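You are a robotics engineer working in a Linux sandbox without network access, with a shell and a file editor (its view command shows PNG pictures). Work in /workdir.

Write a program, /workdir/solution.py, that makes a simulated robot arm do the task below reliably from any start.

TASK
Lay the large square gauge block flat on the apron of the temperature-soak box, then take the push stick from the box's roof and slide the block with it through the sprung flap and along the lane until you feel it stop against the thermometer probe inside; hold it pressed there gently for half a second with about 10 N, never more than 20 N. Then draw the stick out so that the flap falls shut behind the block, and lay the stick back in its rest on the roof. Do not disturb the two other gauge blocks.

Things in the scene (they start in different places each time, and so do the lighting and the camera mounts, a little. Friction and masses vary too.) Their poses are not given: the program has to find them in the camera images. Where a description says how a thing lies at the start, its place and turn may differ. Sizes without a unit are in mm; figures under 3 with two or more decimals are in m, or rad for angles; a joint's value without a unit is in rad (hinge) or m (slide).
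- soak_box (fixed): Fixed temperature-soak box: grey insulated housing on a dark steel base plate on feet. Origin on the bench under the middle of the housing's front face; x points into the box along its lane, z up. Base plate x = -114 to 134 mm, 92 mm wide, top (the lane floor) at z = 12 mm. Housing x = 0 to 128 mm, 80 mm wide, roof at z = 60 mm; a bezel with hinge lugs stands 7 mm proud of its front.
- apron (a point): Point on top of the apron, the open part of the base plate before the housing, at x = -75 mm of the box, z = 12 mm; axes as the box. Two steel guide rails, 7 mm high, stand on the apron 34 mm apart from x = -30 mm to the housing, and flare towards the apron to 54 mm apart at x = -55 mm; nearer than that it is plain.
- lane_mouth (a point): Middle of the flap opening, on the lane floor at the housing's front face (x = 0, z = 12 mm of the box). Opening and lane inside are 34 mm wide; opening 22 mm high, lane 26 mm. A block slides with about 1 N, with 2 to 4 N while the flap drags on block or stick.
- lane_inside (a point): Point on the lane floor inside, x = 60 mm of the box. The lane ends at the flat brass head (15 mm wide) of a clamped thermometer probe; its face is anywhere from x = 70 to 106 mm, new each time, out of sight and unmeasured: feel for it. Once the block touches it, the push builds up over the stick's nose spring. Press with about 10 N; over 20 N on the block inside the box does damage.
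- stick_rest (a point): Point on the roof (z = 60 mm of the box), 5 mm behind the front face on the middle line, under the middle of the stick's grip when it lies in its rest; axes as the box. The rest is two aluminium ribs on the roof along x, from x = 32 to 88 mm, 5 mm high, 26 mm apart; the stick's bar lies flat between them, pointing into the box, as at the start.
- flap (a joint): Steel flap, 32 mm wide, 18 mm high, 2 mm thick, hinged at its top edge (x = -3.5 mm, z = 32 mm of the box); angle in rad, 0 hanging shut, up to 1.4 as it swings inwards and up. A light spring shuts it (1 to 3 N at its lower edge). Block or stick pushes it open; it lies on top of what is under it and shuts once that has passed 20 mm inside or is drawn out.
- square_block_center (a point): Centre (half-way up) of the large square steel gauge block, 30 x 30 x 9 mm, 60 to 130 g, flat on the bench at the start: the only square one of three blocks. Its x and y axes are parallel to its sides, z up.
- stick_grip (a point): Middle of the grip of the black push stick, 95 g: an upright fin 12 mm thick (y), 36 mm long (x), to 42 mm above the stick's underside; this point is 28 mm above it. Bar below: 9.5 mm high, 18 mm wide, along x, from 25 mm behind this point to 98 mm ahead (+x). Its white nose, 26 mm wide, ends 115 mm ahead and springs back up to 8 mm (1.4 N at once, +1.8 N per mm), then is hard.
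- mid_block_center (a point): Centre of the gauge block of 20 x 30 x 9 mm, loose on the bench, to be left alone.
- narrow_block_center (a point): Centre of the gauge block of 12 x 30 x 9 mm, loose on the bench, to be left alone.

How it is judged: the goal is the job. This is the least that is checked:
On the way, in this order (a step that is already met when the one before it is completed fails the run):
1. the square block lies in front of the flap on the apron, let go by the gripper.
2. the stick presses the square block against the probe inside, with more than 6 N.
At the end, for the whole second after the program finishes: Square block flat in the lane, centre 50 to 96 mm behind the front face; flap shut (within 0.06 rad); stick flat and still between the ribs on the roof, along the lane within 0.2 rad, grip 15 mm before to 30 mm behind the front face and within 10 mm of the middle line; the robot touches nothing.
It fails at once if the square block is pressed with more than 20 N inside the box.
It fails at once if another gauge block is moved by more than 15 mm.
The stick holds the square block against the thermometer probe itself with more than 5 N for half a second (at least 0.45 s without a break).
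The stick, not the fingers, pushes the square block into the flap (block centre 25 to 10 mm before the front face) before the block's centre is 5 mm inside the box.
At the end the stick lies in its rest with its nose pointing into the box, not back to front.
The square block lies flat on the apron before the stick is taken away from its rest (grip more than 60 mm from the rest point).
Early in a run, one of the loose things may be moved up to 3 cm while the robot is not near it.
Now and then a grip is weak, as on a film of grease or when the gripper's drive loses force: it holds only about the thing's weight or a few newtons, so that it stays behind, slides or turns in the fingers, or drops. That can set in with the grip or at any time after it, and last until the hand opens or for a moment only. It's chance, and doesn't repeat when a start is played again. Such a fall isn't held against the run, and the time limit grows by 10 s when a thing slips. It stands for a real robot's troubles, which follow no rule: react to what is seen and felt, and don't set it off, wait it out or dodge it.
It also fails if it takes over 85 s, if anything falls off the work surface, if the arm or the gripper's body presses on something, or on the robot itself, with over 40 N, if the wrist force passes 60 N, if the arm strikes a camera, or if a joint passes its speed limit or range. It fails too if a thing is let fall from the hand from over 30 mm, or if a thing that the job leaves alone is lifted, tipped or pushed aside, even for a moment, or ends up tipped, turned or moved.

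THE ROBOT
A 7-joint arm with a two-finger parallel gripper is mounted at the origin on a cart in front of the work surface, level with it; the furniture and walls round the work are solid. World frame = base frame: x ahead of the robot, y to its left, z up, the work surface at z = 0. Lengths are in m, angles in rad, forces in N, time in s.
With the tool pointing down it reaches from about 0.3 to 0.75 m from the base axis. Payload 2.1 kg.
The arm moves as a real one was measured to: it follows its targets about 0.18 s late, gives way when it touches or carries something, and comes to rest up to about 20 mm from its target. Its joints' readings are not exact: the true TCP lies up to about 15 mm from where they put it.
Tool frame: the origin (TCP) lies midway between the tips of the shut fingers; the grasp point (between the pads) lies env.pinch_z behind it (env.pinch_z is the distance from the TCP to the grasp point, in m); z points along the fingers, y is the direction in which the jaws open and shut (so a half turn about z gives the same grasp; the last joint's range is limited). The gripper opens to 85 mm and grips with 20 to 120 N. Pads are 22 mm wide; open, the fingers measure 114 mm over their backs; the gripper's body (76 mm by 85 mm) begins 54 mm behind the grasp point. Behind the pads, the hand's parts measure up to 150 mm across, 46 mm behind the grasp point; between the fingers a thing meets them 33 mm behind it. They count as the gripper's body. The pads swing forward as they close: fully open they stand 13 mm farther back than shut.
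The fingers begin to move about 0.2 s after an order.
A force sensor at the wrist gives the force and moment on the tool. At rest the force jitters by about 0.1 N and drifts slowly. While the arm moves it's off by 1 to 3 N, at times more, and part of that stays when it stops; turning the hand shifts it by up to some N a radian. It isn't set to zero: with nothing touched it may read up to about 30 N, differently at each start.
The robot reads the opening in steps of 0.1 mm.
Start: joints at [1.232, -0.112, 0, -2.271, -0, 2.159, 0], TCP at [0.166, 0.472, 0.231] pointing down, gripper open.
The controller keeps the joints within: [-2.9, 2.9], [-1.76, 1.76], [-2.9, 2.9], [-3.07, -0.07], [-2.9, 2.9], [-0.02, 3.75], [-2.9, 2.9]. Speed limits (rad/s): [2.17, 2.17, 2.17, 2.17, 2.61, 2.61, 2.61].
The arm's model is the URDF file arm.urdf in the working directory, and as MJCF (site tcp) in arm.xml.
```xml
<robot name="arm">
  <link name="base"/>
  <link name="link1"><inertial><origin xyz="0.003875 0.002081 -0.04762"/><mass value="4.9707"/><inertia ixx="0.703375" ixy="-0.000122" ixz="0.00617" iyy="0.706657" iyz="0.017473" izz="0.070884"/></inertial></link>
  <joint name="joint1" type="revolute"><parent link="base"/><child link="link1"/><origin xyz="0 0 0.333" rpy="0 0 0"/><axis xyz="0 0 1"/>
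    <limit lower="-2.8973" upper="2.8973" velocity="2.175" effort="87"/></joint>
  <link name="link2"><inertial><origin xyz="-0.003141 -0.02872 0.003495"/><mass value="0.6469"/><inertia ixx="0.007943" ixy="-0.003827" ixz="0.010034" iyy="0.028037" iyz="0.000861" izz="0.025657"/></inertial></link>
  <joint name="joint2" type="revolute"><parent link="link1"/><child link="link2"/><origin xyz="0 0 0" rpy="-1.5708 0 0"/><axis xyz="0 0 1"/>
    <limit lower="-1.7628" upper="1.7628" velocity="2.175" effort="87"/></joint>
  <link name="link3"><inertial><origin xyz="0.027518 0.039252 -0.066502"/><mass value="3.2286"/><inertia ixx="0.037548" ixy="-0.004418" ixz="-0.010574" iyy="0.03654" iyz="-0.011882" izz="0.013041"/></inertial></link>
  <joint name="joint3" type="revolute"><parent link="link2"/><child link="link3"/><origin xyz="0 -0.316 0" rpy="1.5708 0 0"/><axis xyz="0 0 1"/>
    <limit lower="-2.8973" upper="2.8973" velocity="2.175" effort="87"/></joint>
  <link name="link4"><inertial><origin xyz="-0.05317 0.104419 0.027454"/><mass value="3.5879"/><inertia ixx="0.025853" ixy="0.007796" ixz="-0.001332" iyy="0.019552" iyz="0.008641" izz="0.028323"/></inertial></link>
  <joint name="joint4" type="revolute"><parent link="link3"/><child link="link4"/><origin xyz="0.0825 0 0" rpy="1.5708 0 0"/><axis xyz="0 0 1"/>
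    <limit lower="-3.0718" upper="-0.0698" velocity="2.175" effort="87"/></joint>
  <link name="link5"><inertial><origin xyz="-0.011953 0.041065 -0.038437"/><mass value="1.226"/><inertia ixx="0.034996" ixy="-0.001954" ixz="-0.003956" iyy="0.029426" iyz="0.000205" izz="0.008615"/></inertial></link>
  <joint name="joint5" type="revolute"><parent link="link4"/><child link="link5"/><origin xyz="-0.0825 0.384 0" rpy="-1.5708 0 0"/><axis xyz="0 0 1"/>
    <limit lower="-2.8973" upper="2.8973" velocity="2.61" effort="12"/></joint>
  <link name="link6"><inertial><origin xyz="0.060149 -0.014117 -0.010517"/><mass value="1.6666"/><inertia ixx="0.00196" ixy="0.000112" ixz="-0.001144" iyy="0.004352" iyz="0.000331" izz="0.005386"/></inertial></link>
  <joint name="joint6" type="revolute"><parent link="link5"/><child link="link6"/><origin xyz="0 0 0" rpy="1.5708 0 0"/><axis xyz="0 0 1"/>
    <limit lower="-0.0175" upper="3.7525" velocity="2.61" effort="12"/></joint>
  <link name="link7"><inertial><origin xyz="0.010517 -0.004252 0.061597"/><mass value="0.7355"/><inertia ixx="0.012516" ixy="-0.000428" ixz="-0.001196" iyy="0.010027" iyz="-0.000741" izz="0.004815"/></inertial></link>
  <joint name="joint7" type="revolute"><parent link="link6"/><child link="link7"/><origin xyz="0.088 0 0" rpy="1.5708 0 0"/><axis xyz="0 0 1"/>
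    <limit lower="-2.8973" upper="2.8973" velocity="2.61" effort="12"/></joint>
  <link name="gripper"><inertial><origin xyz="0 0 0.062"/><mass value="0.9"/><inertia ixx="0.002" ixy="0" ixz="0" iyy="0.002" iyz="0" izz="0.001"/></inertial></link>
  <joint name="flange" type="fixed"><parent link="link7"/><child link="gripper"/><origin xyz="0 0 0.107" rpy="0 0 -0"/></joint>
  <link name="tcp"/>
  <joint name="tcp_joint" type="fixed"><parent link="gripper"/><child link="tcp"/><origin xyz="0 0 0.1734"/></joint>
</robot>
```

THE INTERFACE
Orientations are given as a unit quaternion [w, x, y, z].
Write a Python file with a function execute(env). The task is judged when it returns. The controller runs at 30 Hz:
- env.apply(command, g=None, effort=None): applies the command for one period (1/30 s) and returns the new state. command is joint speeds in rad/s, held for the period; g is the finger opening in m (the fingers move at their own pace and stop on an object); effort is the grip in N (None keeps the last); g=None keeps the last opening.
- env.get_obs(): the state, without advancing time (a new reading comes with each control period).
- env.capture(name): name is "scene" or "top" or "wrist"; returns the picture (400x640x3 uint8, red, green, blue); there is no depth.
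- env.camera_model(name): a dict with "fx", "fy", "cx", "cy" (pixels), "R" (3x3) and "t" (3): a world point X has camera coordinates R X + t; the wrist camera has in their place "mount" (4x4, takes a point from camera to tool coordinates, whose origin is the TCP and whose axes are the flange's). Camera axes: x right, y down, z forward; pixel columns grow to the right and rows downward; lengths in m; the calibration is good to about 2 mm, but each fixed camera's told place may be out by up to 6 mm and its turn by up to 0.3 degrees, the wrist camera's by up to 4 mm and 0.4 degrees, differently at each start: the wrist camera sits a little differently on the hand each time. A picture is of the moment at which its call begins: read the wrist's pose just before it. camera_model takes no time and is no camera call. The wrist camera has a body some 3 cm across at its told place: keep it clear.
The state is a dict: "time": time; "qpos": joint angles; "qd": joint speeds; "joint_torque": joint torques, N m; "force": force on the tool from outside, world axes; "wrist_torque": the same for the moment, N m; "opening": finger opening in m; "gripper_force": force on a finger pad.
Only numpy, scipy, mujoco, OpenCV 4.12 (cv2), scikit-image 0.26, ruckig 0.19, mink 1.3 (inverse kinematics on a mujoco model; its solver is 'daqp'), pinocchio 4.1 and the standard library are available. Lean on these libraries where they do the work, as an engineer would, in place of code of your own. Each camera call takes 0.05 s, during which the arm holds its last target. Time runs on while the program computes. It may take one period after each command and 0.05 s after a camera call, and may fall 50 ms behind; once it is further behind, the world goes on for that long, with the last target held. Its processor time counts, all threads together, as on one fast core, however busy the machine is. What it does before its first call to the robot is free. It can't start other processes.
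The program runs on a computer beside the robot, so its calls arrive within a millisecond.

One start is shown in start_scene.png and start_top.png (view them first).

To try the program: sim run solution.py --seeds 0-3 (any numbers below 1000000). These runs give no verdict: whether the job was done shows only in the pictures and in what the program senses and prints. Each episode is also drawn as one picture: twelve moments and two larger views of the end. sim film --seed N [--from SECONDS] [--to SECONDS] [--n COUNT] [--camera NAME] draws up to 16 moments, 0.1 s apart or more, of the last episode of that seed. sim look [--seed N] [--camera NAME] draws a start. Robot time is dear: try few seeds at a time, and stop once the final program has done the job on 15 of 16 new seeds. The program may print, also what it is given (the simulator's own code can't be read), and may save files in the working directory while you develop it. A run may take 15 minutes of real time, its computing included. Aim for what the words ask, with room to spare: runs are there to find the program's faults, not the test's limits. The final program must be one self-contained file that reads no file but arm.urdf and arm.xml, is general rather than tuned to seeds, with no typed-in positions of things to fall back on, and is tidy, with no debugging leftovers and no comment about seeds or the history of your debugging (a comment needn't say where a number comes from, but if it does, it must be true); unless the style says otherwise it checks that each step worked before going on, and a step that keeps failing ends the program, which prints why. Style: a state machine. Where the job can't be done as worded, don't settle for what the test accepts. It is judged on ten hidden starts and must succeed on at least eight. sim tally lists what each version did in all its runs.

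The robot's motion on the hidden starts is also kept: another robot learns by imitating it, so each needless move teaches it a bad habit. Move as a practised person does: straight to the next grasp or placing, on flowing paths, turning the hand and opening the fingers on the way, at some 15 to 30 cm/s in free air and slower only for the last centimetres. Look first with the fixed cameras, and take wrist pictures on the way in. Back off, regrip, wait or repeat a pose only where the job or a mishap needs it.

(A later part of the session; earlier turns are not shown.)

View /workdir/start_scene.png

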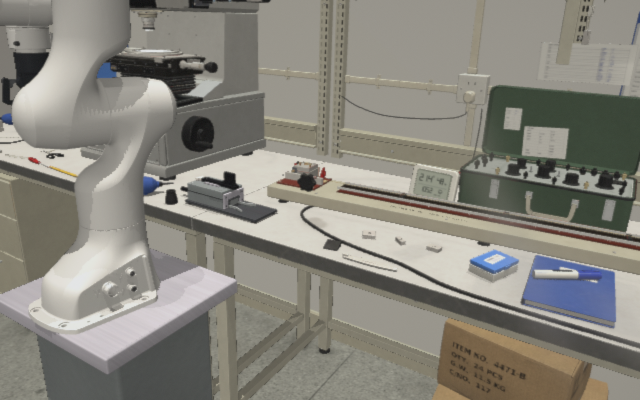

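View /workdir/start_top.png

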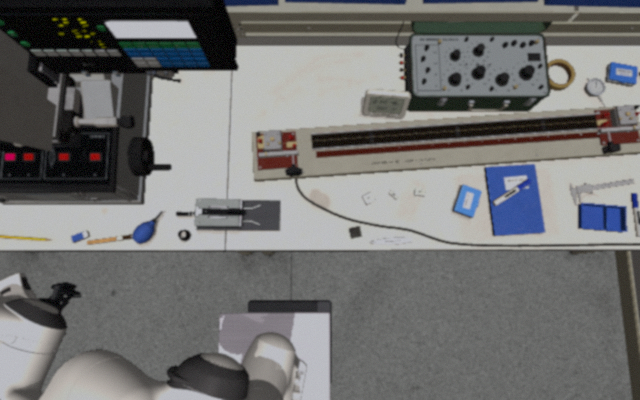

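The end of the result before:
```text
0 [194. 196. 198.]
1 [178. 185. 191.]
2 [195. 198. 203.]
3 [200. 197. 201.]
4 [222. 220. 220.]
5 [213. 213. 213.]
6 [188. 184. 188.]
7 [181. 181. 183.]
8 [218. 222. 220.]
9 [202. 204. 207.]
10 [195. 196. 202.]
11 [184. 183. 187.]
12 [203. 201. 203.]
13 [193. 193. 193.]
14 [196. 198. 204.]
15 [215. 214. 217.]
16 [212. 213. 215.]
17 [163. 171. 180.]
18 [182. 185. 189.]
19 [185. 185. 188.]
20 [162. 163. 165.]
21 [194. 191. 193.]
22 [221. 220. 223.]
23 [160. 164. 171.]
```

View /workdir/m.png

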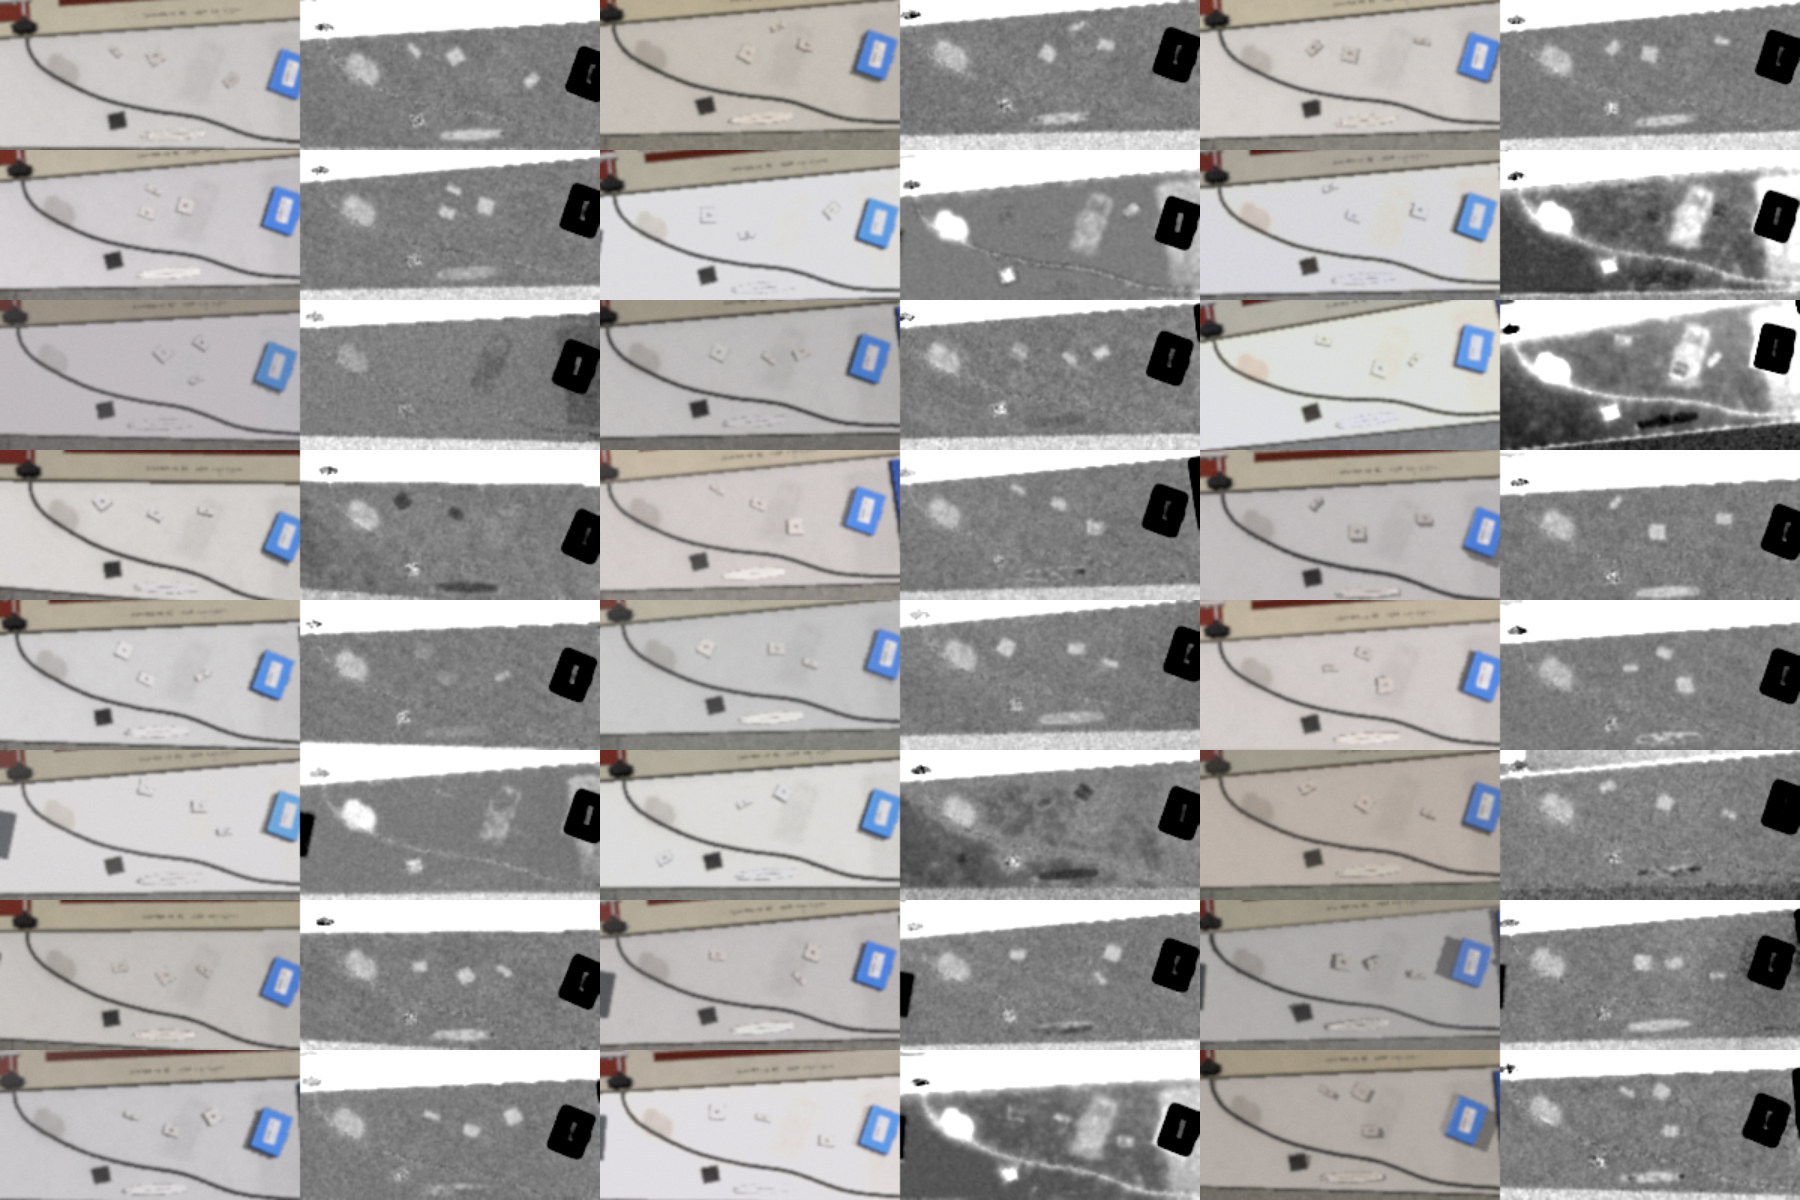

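```bash
cd /workdir; for s in $(seq 0 23); do f=$(sim look --seed $s --camera scene | awk '{print $2}'); mv $f looks/scene_$s.png; done; python -c "
import cv2,numpy as np
o=[]
for s in (4,5,6,8,9,12,15,16,18,20,22,23):
    a=cv2.imread(f'looks/scene_{s}.png')[200:290,290:490]
    b=cv2.imread(f'looks/top_{s}.png')[160:250,290:490]
    o.append(cv2.resize(np.hstack([a,b]),None,fx=2.4,fy=2.4,interpolation=cv2.INTER_CUBIC))
cv2.imwrite('m.png',np.vstack([np.hstack(o[i:i+2]) for i in range(0,12,2)]))"
```

View /workdir/m.png

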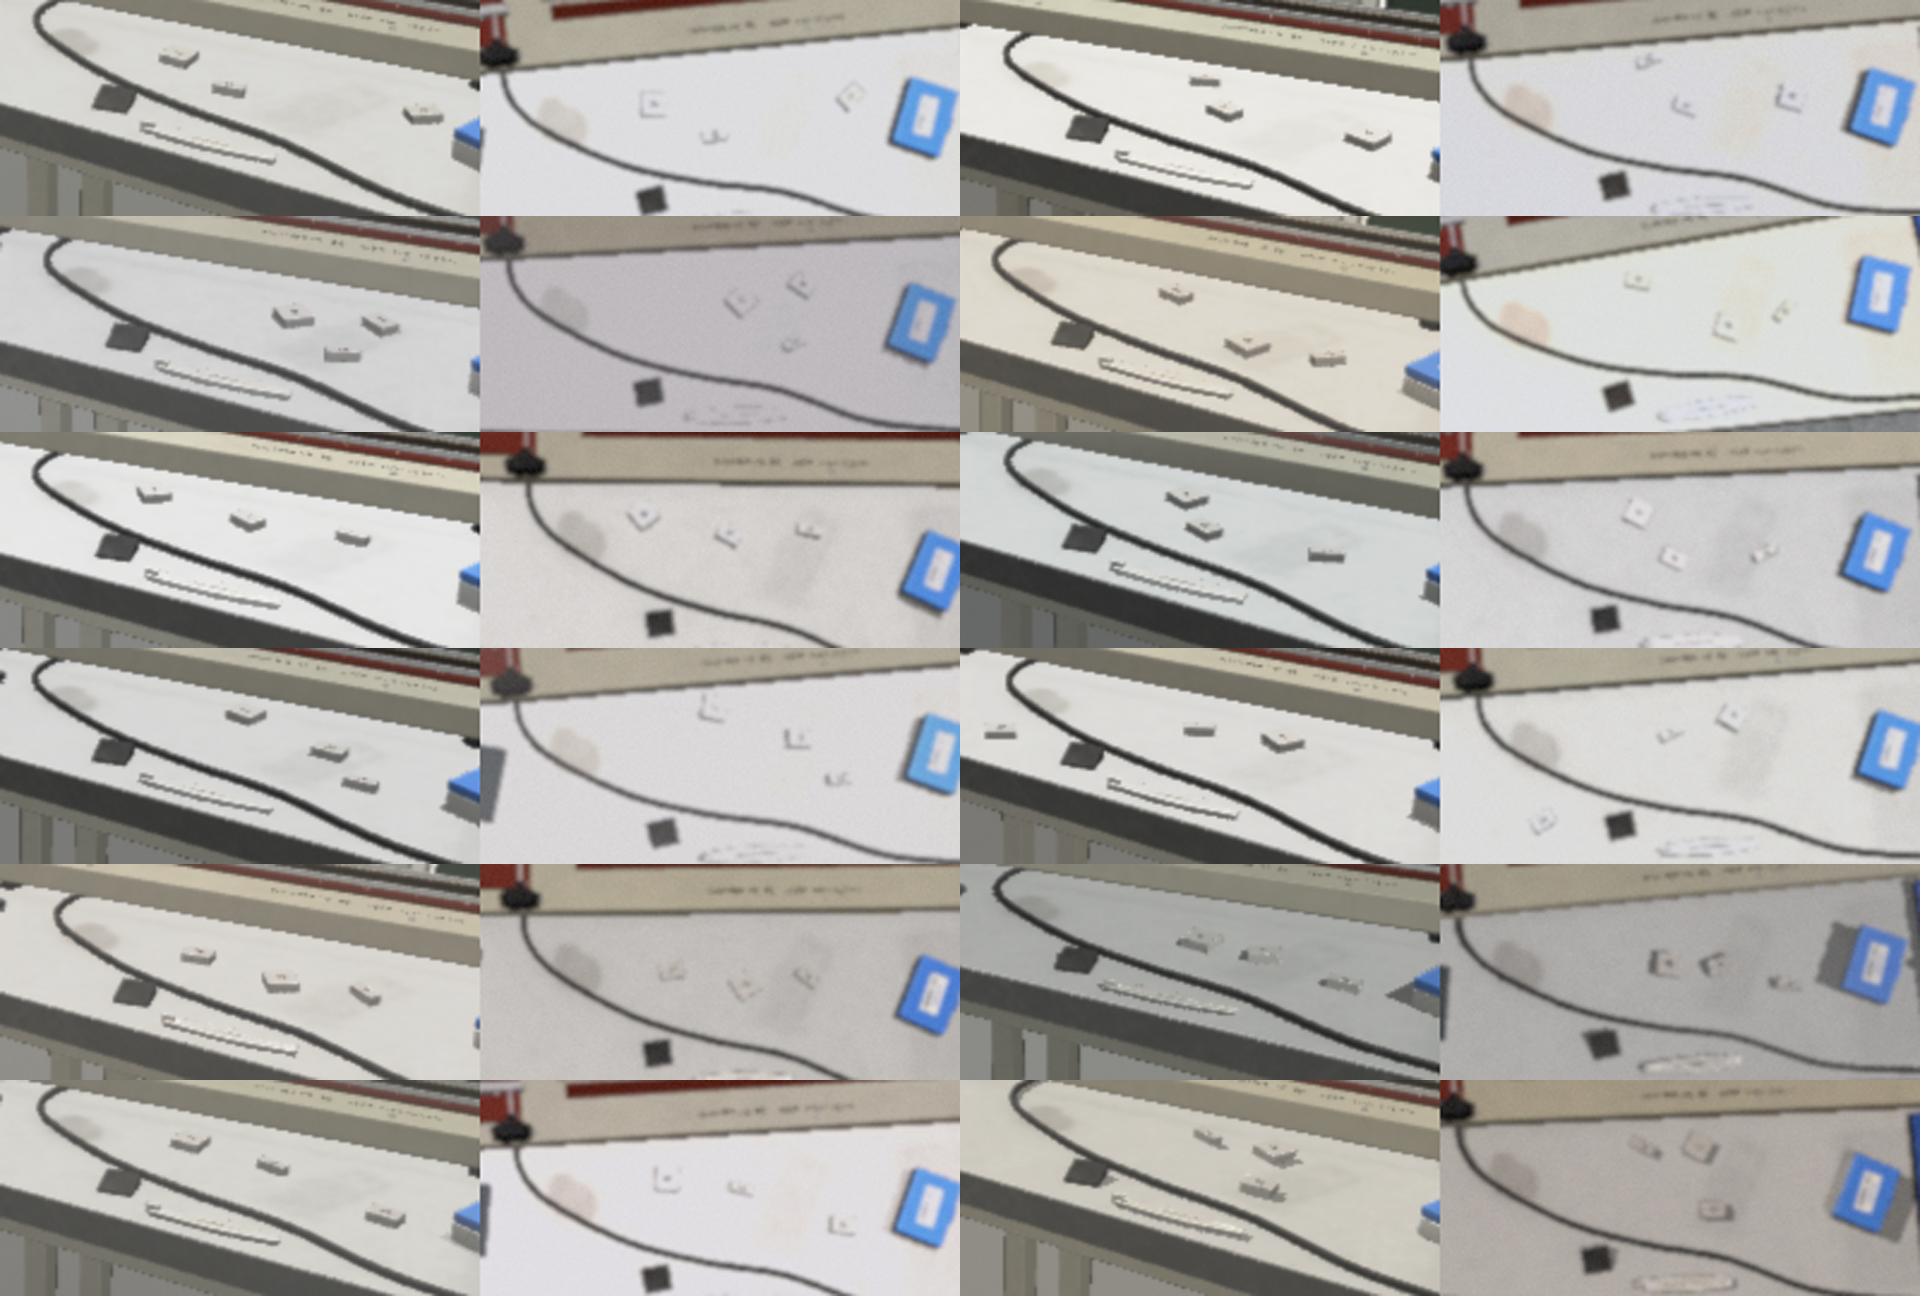

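```bash
cd /workdir; python -c "import matplotlib; print(matplotlib.__version__)"; cat > p2.py <<'E'
import numpy as np, cv2, pickle, mujoco, os, time, glob
from scipy.spatial.transform import Rotation as Rot
from scipy.interpolate import CubicSpline
E
sed -n '3,15p' p1.py >> p2.py; cat >> p2.py <<'E'
def execute(env):
    np.set_printoptions(precision=4,suppress=True)
    o=env.get_obs(); qt=o['qpos'].copy(); log=[]; pics=[]
    cams={n:env.camera_model(n) for n in ('scene','top','wrist')}
    def cap(n):
        o=env.get_obs(); pics.append((n,o,env.capture(n)))
    cap('top');cap('scene');cap('top');cap('scene');cap('wrist')
    p,R=fk(qt); y=np.arctan2(R[1,0],R[0,0])
    S=CubicSpline([0,1.8,2.8,4.2,5.2],[[*p,y],[.43,.12,.19,1.5],[.45,-.12,.16,1.2],[.47,-.34,.10,.8],[.47,-.37,.05,.8]],bc_type='clamped')
    for i in range(170):
        x=S(min(5.2,(i+1)/30)); q=ik(qt,x[:3],down(x[3]))
        o=env.apply((q-qt)*30); qt=q; log.append((qt,o))
        if i in (55,62,70,90,102,114,126,140,169): cap('wrist')
    n=len(glob.glob('d/fly_*')); fn='d/fly_%d.pkl'%int(abs(cams['top']['fx']*1000)); print(fn)
    pickle.dump((cams,log,pics),open(fn,'wb'))
E
sim run p2.py --seeds 4,6,8,9,15,16,20,23 | grep -E "seed|fly"
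```

```text
seed 4: ran (7.67 s)
    d/fly_466331.pkl
seed 6: ran (7.67 s)
    d/fly_466331.pkl
seed 8: ran (7.67 s)
    d/fly_466331.pkl
seed 9: ran (7.67 s)
    d/fly_466331.pkl
seed 15: ran (7.67 s)
    d/fly_466331.pkl
seed 16: ran (7.67 s)
    d/fly_466331.pkl
seed 20: ran (7.67 s)
    d/fly_466331.pkl
seed 23: ran (7.67 s)
    d/fly_466331.pkl
seed 4 drawn, picture: /workdir/pics/film_10_4.png
seed 6 drawn, picture: /workdir/pics/film_10_6.png
seed 8 drawn, picture: /workdir/pics/film_10_8.png
seed 9 drawn, picture: /workdir/pics/film_10_9.png
seed 15 drawn, picture: /workdir/pics/film_10_15.png
seed 16 drawn, picture: /workdir/pics/film_10_16.png
seed 20 drawn, picture: /workdir/pics/film_10_20.png
seed 23 drawn, picture: /workdir/pics/film_10_23.png
Traceback (most recent call last):
  File "<string>", line 1, in <module>
    import matplotlib; print(matplotlib.__version__)
    ^^^^^^^^^^^^^^^^^
ModuleNotFoundError: No module named 'matplotlib'
```

```bash
cd /workdir; mv d/fly_466331.pkl d/fly_x.pkl; sed -i "s/int(abs(cams\['top'\]\['fx'\]\*1000))/int(abs(cams['top']['t'][0]*1e7))/" p2.py; sim run p2.py --seeds 4,6,8,9,15,20 | grep -E "ran|fly" | paste - - | while read a s r t u f; do mv $f d/s_${s%:}.pkl; done; ls d; python -c "
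import pickle,cv2,numpy as np
o=[]
for s in ['s_4','s_6','s_8','s_9','s_15','s_20','fly_x']:
    c,l,p=pickle.load(open(f'd/{s}.pkl','rb'))
    o.append(np.hstack([p[i][2][...,::-1] for i in (6,10,12)]))
cv2.imwrite('m.png',np.vstack(o[:4]));cv2.imwrite('m2.png',np.vstack(o[4:]))"
```

View /workdir/m.png

View /workdir/m2.png

```text
fly_x.pkl
p0.pkl
p1.pkl
s_15.pkl
s_20.pkl
s_4.pkl
s_6.pkl
s_8.pkl
s_9.pkl
```

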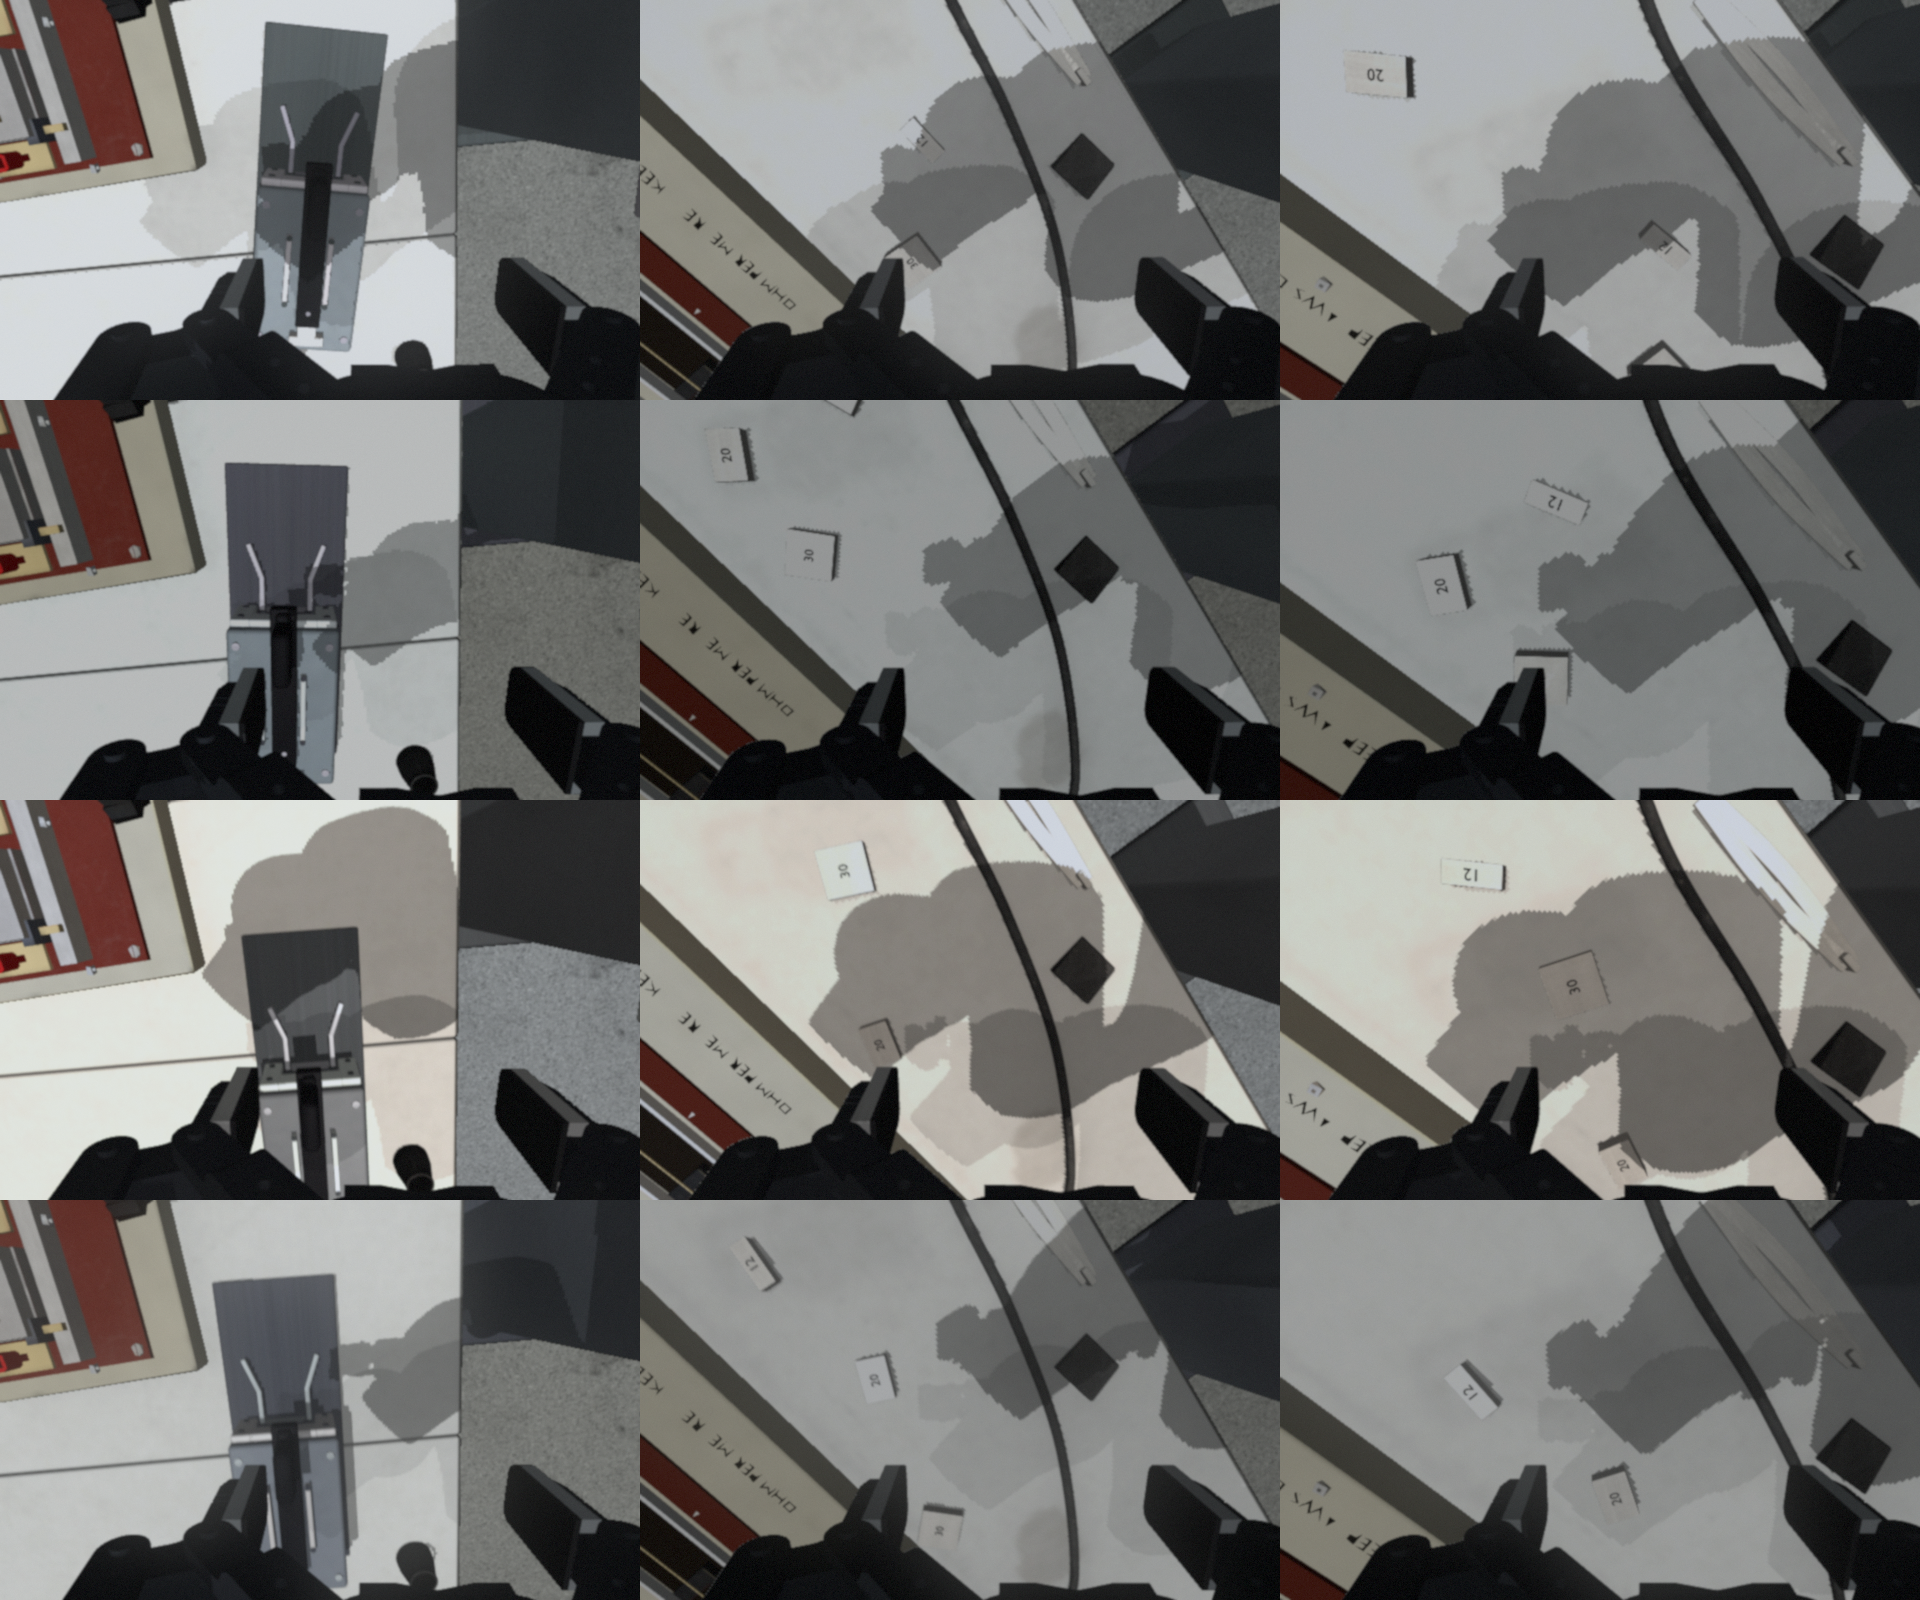

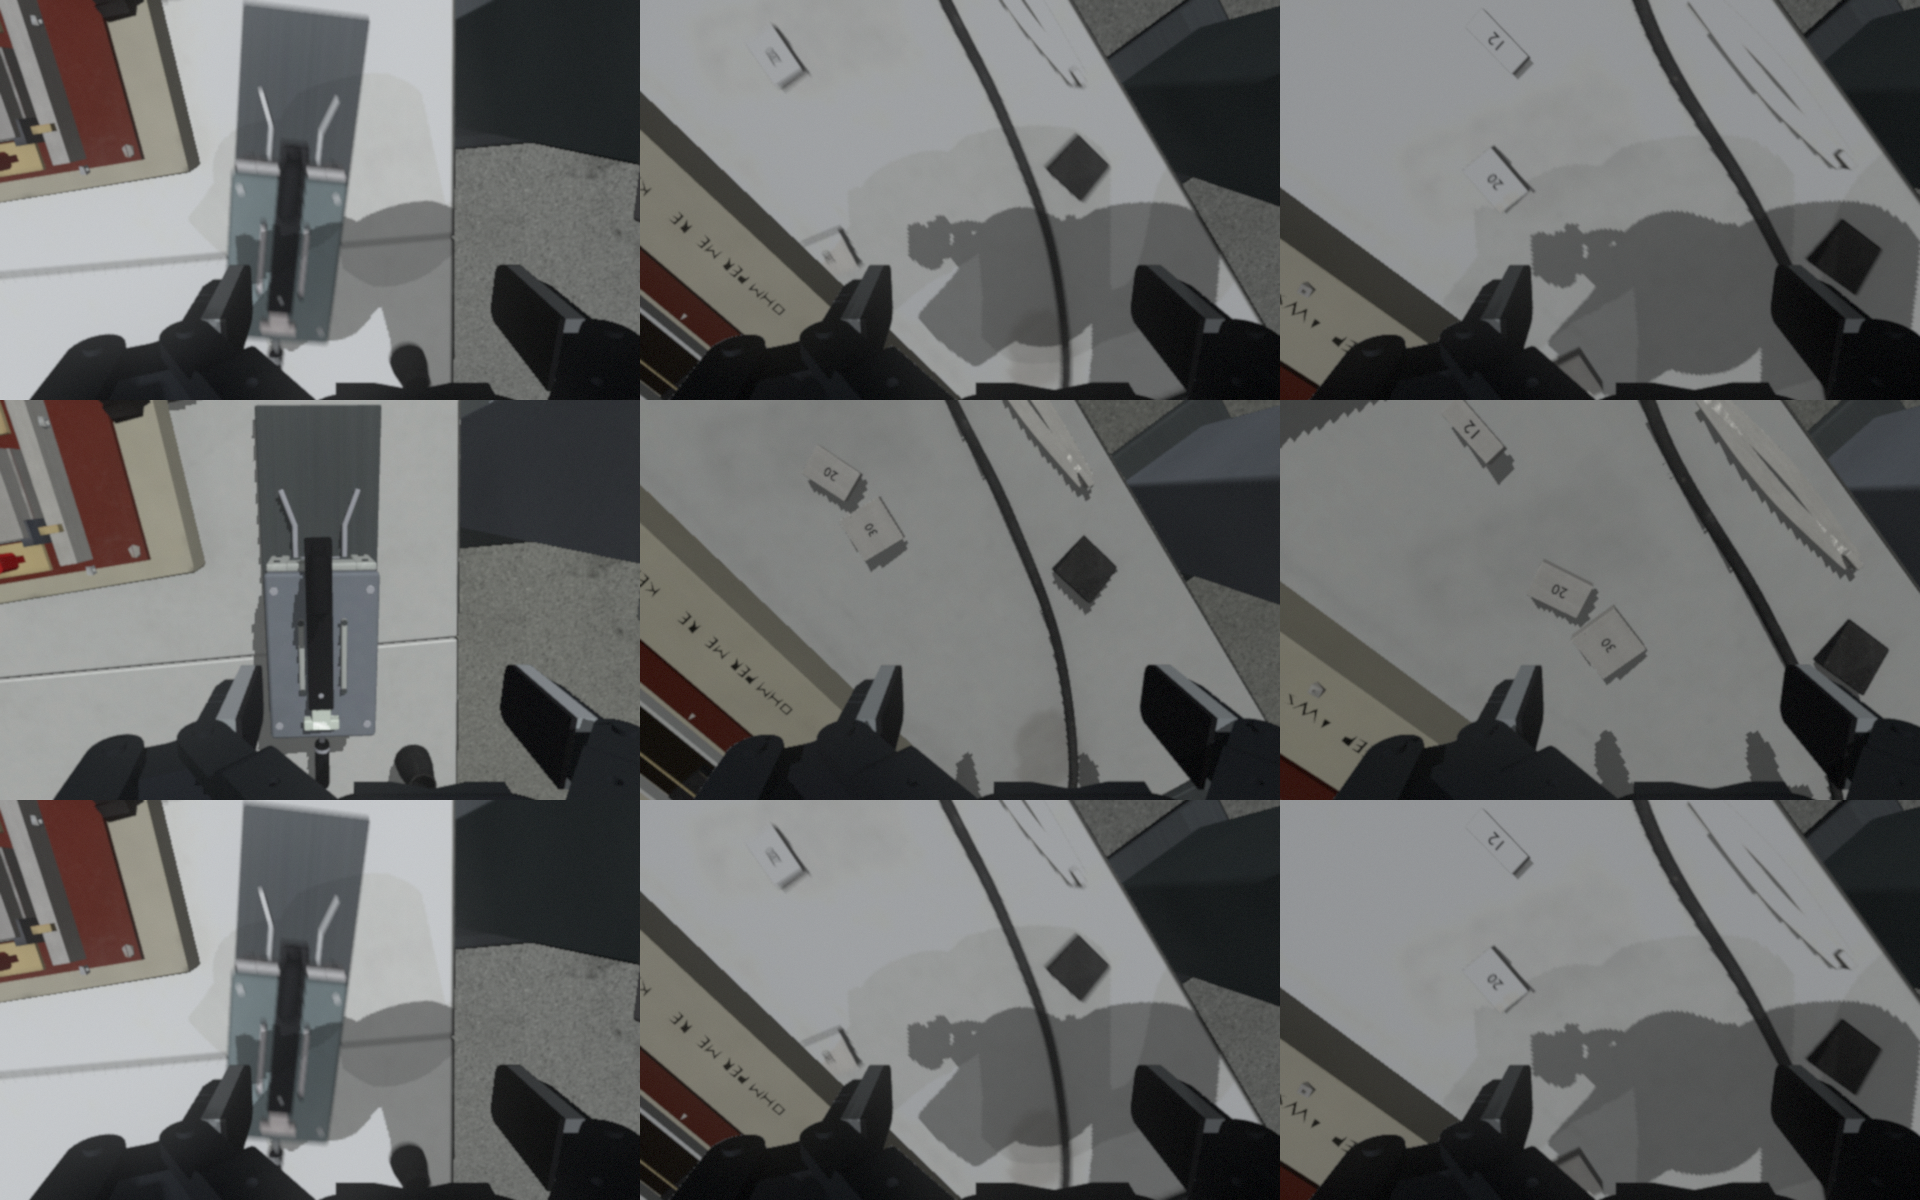

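```bash
cd /workdir; rm d/fly_x.pkl; cat > lib.py <<'E'
import numpy as np, cv2, pickle, mujoco
from scipy.spatial.transform import Rotation as Rot
np.set_printoptions(precision=4,suppress=True,linewidth=170)
m=mujoco.MjModel.from_xml_path('/workdir/arm.xml'); d=mujoco.MjData(m)
def fk(q):
    d.qpos[:]=q; mujoco.mj_kinematics(m,d); mujoco.mj_comPos(m,d)
    return d.site_xpos[0].copy(), d.site_xmat[0].reshape(3,3).copy()
def jac(q):
    fk(q); J=np.zeros((6,7)); mujoco.mj_jacSite(m,d,J[:3],J[3:],0); return J
def plot(series,fn,w=1500,h=200):
    cols=[(255,0,0),(0,150,0),(0,0,255),(0,160,200),(200,0,200),(0,0,0),(120,120,120)]
    out=[]
    for name,t,Y in series:
        Y=np.array(Y,float).reshape(len(t),-1); t=np.array(t); im=np.full((h,w,3),255,np.uint8)
        lo,hi=np.nanmin(Y),np.nanmax(Y)+1e-9
        X=lambda t_:60+(t_-t[0])/(t[-1]-t[0])*(w-70); V=lambda y:h-15-(y-lo)/(hi-lo)*(h-30)
        for s in range(int(t[0])+1,int(t[-1])+1):
            cv2.line(im,(int(X(s)),0),(int(X(s)),h),(225,225,225)); cv2.putText(im,str(s),(int(X(s)),h-2),0,.35,(0,0,0))
        for y in np.linspace(lo,hi,5): cv2.putText(im,'%.3g'%y,(0,int(V(y))),0,.35,(0,0,0)); cv2.line(im,(60,int(V(y))),(w,int(V(y))),(235,235,235))
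        if lo<0<hi: cv2.line(im,(60,int(V(0))),(w,int(V(0))),(150,150,150))
        for k in range(Y.shape[1]): cv2.polylines(im,[np.c_[X(t),V(Y[:,k])].astype(np.int32)],False,cols[k%7],1,cv2.LINE_AA)
        cv2.putText(im,name,(70,12),0,.45,(0,0,0)); out.append(im)
    cv2.imwrite(fn,np.vstack(out))
E
cat > dyn.py <<'E'
from lib import *
c,l,p=pickle.load(open('d/p1.pkl','rb'))
t=np.array([o['time'] for _,o in l]); qt=np.array([a for a,_ in l]); q=np.array([o['qpos'] for _,o in l]); qd=np.array([o['qd'] for _,o in l]); tau=np.array([o['joint_torque'] for _,o in l])
g=[]
for x in q:
    d.qpos[:]=x; d.qvel[:]=0; mujoco.mj_forward(m,d); g.append(d.qfrc_bias.copy())
P=np.array([fk(x)[0] for x in q]);Pt=np.array([fk(x)[0] for x in qt])
Pd=np.array([np.interp(t-.18,t,Pt[:,k]) for k in range(3)]).T
qdl=np.array([np.interp(t-.18,t,qt[:,k]) for k in range(7)]).T
plot([('qt-q',t,qt-q),('qt(t-.18)-q',t,qdl-q),('qd',t,qd),('tau-g',t,tau-g),('P err',t,(Pd-P)*1e3),('F',t,[o['force'] for _,o in l]),('M',t,[o['wrist_torque'] for _,o in l])],'m.png')
print(np.round(np.diff(t),3)[:100]); print(q[-8:])
E
python dyn.py
```

View /workdir/m.png

```text
[0.033 0.033 0.033 0.033 0.033 0.033 0.033 0.033 0.033 0.033 0.033 0.033 0.033 0.033 0.033 0.033 0.033 0.033 0.033 0.033 0.033 0.033 0.033 0.033 0.033 0.033 0.033 0.033
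 0.033 0.033 0.083 0.033 0.033 0.033 0.033 0.033 0.033 0.033 0.033 0.033 0.033 0.033 0.033 0.033 0.033 0.033 0.033 0.033 0.033 0.033 0.033 0.033 0.033 0.033 0.033 0.033
 0.033 0.033 0.033 0.033 0.033 0.033 0.033 0.033 0.033 0.033 0.033 0.033 0.033 0.033 0.033 0.033 0.033 0.033 0.033 0.033 0.033 0.033 0.033 0.033 0.033 0.033 0.033 0.033
 0.083 0.033 0.033 0.033 0.033 0.033 0.033 0.033 0.033 0.033 0.033 0.033 0.033 0.033 0.033 0.033]
[[-0.5942  0.426  -0.0085 -2.0992 -0.      2.5151 -1.4212]
 [-0.5942  0.426  -0.0085 -2.0992 -0.      2.5151 -1.4212]
 [-0.5942  0.426  -0.0085 -2.0992 -0.      2.5151 -1.4212]
 [-0.5942  0.426  -0.0085 -2.0992  0.      2.5151 -1.4212]
 [-0.5942  0.426  -0.0085 -2.0992  0.      2.5151 -1.4212]
 [-0.5942  0.426  -0.0085 -2.0992  0.      2.5151 -1.4212]
 [-0.5942  0.426  -0.0085 -2.0992 -0.      2.5151 -1.4212]
 [-0.5942  0.426  -0.0085 -2.0992 -0.      2.5151 -1.4212]]
```

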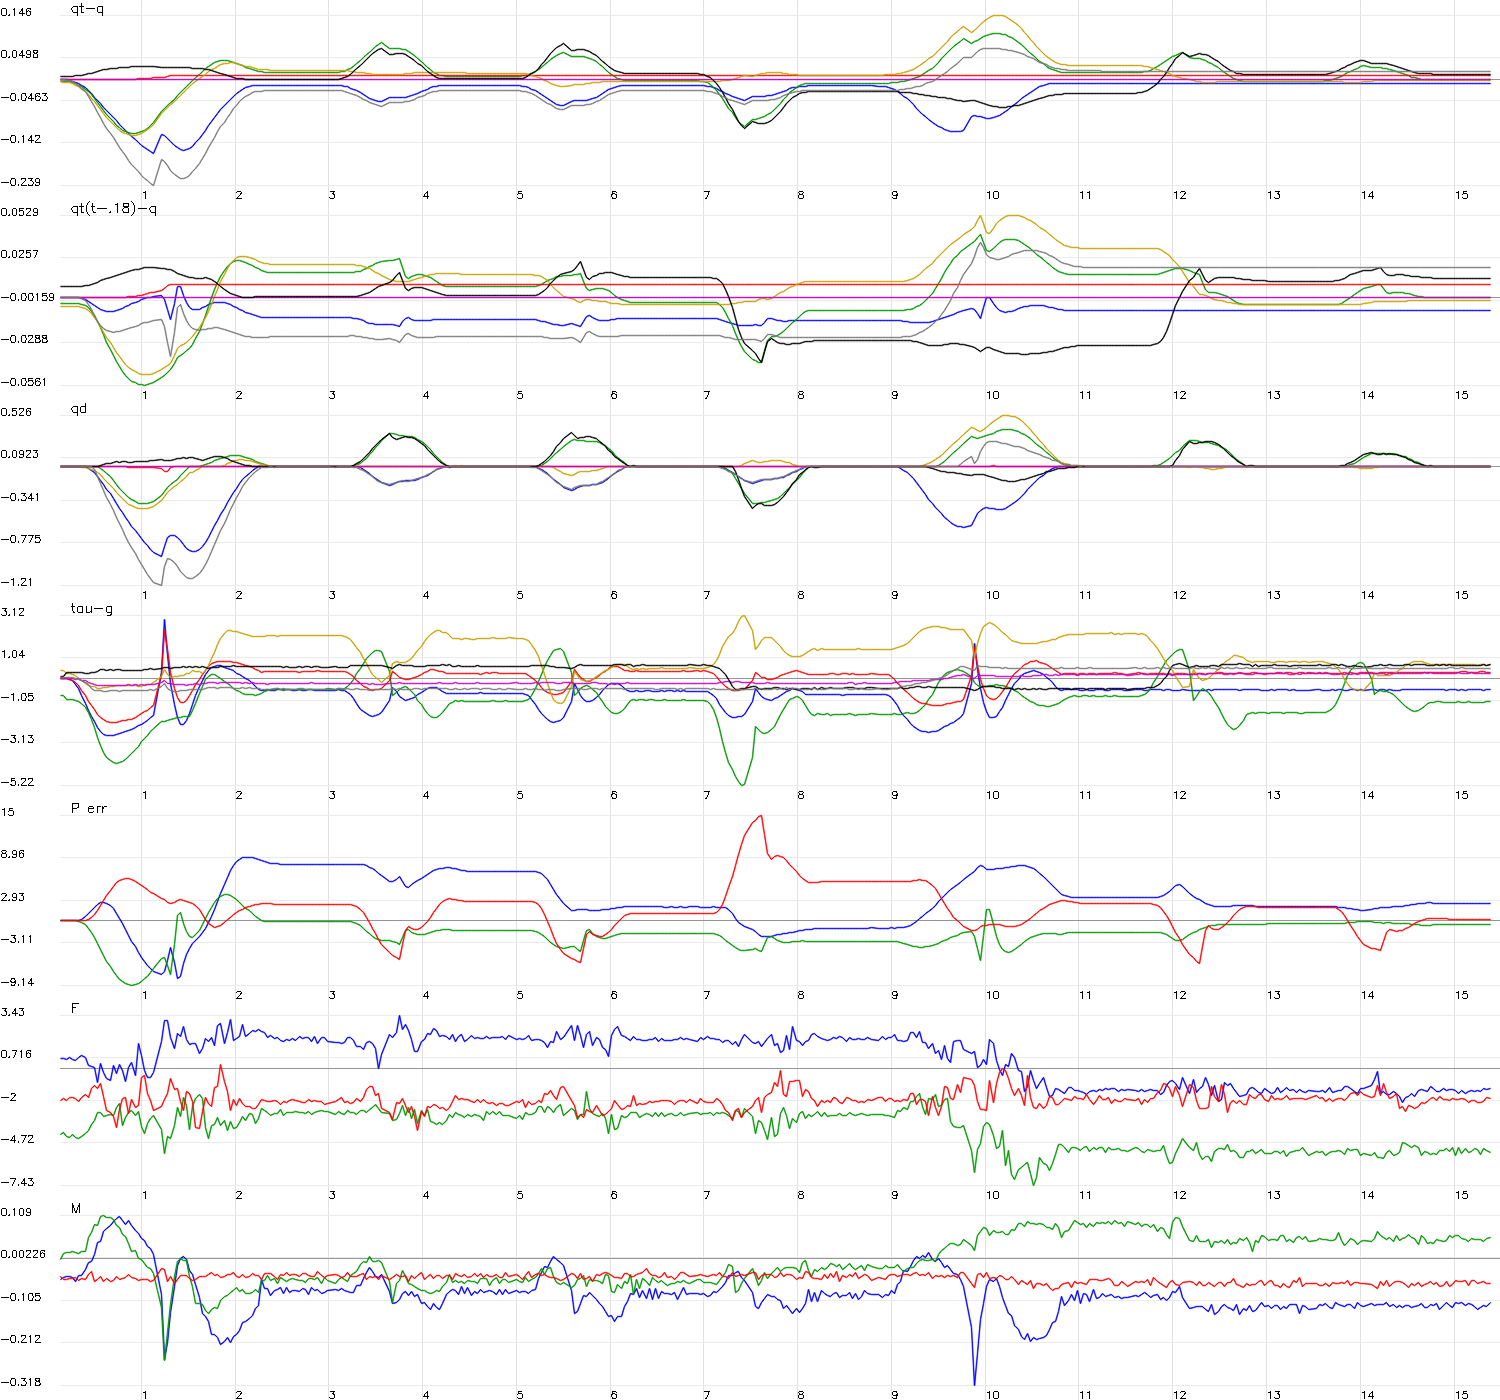

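```bash
cd /workdir; cat > dyn2.py <<'E'
from lib import *
import glob
for f in ['d/p1.pkl']+sorted(glob.glob('d/s_*.pkl'))[:4]:
    c,l,p=pickle.load(open(f,'rb'))
    t=np.array([o['time'] for _,o in l]); qt=np.array([a for a,_ in l]); q=np.array([o['qpos'] for _,o in l]); qd=np.array([o['qd'] for _,o in l]); tau=np.array([o['joint_torque'] for _,o in l])
    ok=np.r_[False,np.diff(t)<.04]; ok&=np.roll(ok,1)&np.roll(ok,-1)
    best=None
    for dl in (0,.5,1,1.5,2):
        A=[];b=[]
        for i in np.where(ok)[0]:
            d.qpos[:]=q[i]; d.qvel[:]=qd[i]; mujoco.mj_forward(m,d); g=d.qfrc_bias.copy()
            J=jac(q[i]); e=np.array([np.interp(i-dl,np.arange(len(t)),qt[:,k]) for k in range(7)])-q[i]; v=qd[i]
            A.append(np.c_[np.diag(e),J[:3].T@J[:3]@e,J[3:].T@J[3:]@e,-np.diag(v),-J[:3].T@J[:3]@v,-J[3:].T@J[3:]@v,np.eye(7)]); b.append(tau[i]-g)
        A=np.vstack(A);b=np.concatenate(b); x=np.linalg.lstsq(A,b,rcond=None)[0]; r=np.std(A@x-b)
        if best is None or r<best[0]: best=(r,dl,x)
    r,dl,x=best; print(f,r,dl,'\n K',x[:9],'\n D',x[9:18],'\n b',x[18:])
    # friction
    qdd=np.gradient(qd,t,axis=0); res=[]
    for i in range(len(t)):
        d.qpos[:]=q[i]; d.qvel[:]=qd[i]; d.qacc[:]=qdd[i]; mujoco.mj_inverse(m,d); res.append(tau[i]-d.qfrc_inverse)
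    res=np.array(res)
    for k in (0,1,3,5,6):
        s=ok&(abs(qd[:,k])>.03); print('   j',k+1,np.linalg.lstsq(np.c_[np.sign(qd[s,k]),qd[s,k],np.ones(s.sum())],res[s,k],rcond=None)[0],end='')
    print()
E
python dyn2.py
```

```text
d/p1.pkl 0.1723115416981217 1.5 
 K [  51.4894   43.4895  102.1089   28.5508 4275.6874   25.6019   14.0994  254.6772    9.9755] 
 D [ 6.4671  7.1448  2.2552  6.3215  1.6802  2.8606  1.5806 23.8534  1.7208] 
 b [ 0.0533 -0.8122 -0.5099  0.4583  0.1285  0.0731  0.0576]
   j 1 [ 0.5381  0.2275 -0.5381]   j 2 [ 1.1503  0.2283 -1.609 ]   j 4 [1.0657 0.2898 1.0687]   j 6 [0.5112 0.1398 0.0746]   j 7 [0.5198 0.0208 0.005 ]
d/s_15.pkl 0.10436242995960616 2 
 K [ 56.6639  47.2473  86.1855  13.6572 -18.4978  79.7802  12.7931 336.7492  11.4378] 
 D [  6.1666   7.3615 -16.1971   4.2396   5.422    9.5101   1.1538  28.8192   1.8997] 
 b [ 0.0267 -0.6407 -0.2974  0.2537  0.2368 -0.3997  0.0958]
   j 1 [ 0.5786  0.08   -0.5786]   j 2 [ 1.2069  0.0625 -1.6374]   j 4 [0.9678 0.5494 1.0653]   j 6 [0.2957 0.0499 0.2957]   j 7 [ 0.2514  0.0196 -0.2514]
d/s_20.pkl 0.1051862831871408 2 
 K [ 58.5108  46.9679  88.967   14.539  609.3913  78.659   12.4703 334.9021  11.7305] 
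 D [  6.3599   7.2863 -11.6035   4.5105   3.6771   9.0426   1.11    28.5281   1.9448] 
 b [ 0.0419 -0.6357 -0.3094  0.246   0.2447 -0.413   0.0992]
   j 1 [ 0.5764  0.0762 -0.5764]   j 2 [ 1.1956  0.1265 -1.6331]   j 4 [0.9737 0.4743 1.0622]   j 6 [ 0.3006 -0.0063  0.3006]   j 7 [ 0.2513  0.0196 -0.2513]
d/s_4.pkl 0.1008002093428276 2 
 K [  56.1686   47.2035   87.473    13.7467 8953.3117   80.6669   12.2903  340.865    11.8208] 
 D [  6.152    7.3546 -10.7455   4.3947  12.242    9.4621   1.0942  28.99     1.9531] 
 b [ 0.0256 -0.6375 -0.2864  0.2416  0.3313 -0.4202  0.099 ]
   j 1 [ 0.5766  0.0847 -0.5766]   j 2 [ 1.1856  0.1663 -1.6358]   j 4 [0.9791 0.4471 1.0629]   j 6 [ 0.3061 -0.196   0.3061]   j 7 [ 0.2484  0.0199 -0.2484]
d/s_6.pkl 0.10252700143527753 2 
 K [  57.0704   46.8856   85.4998   14.0315 3465.5057   79.6255   12.7403  337.3065   11.5819] 
 D [  6.1965   7.2564 -14.9975   4.3948   4.8335   9.2465   1.1478  28.8579   1.9246] 
 b [ 0.0349 -0.637  -0.2936  0.249   0.2721 -0.415   0.0968]
   j 1 [ 0.58    0.0745 -0.58  ]   j 2 [ 1.1835  0.1612 -1.6352]   j 4 [0.9808 0.4662 1.0653]   j 6 [0.2945 0.1003 0.2945]   j 7 [ 0.2529  0.0162 -0.2529]
```

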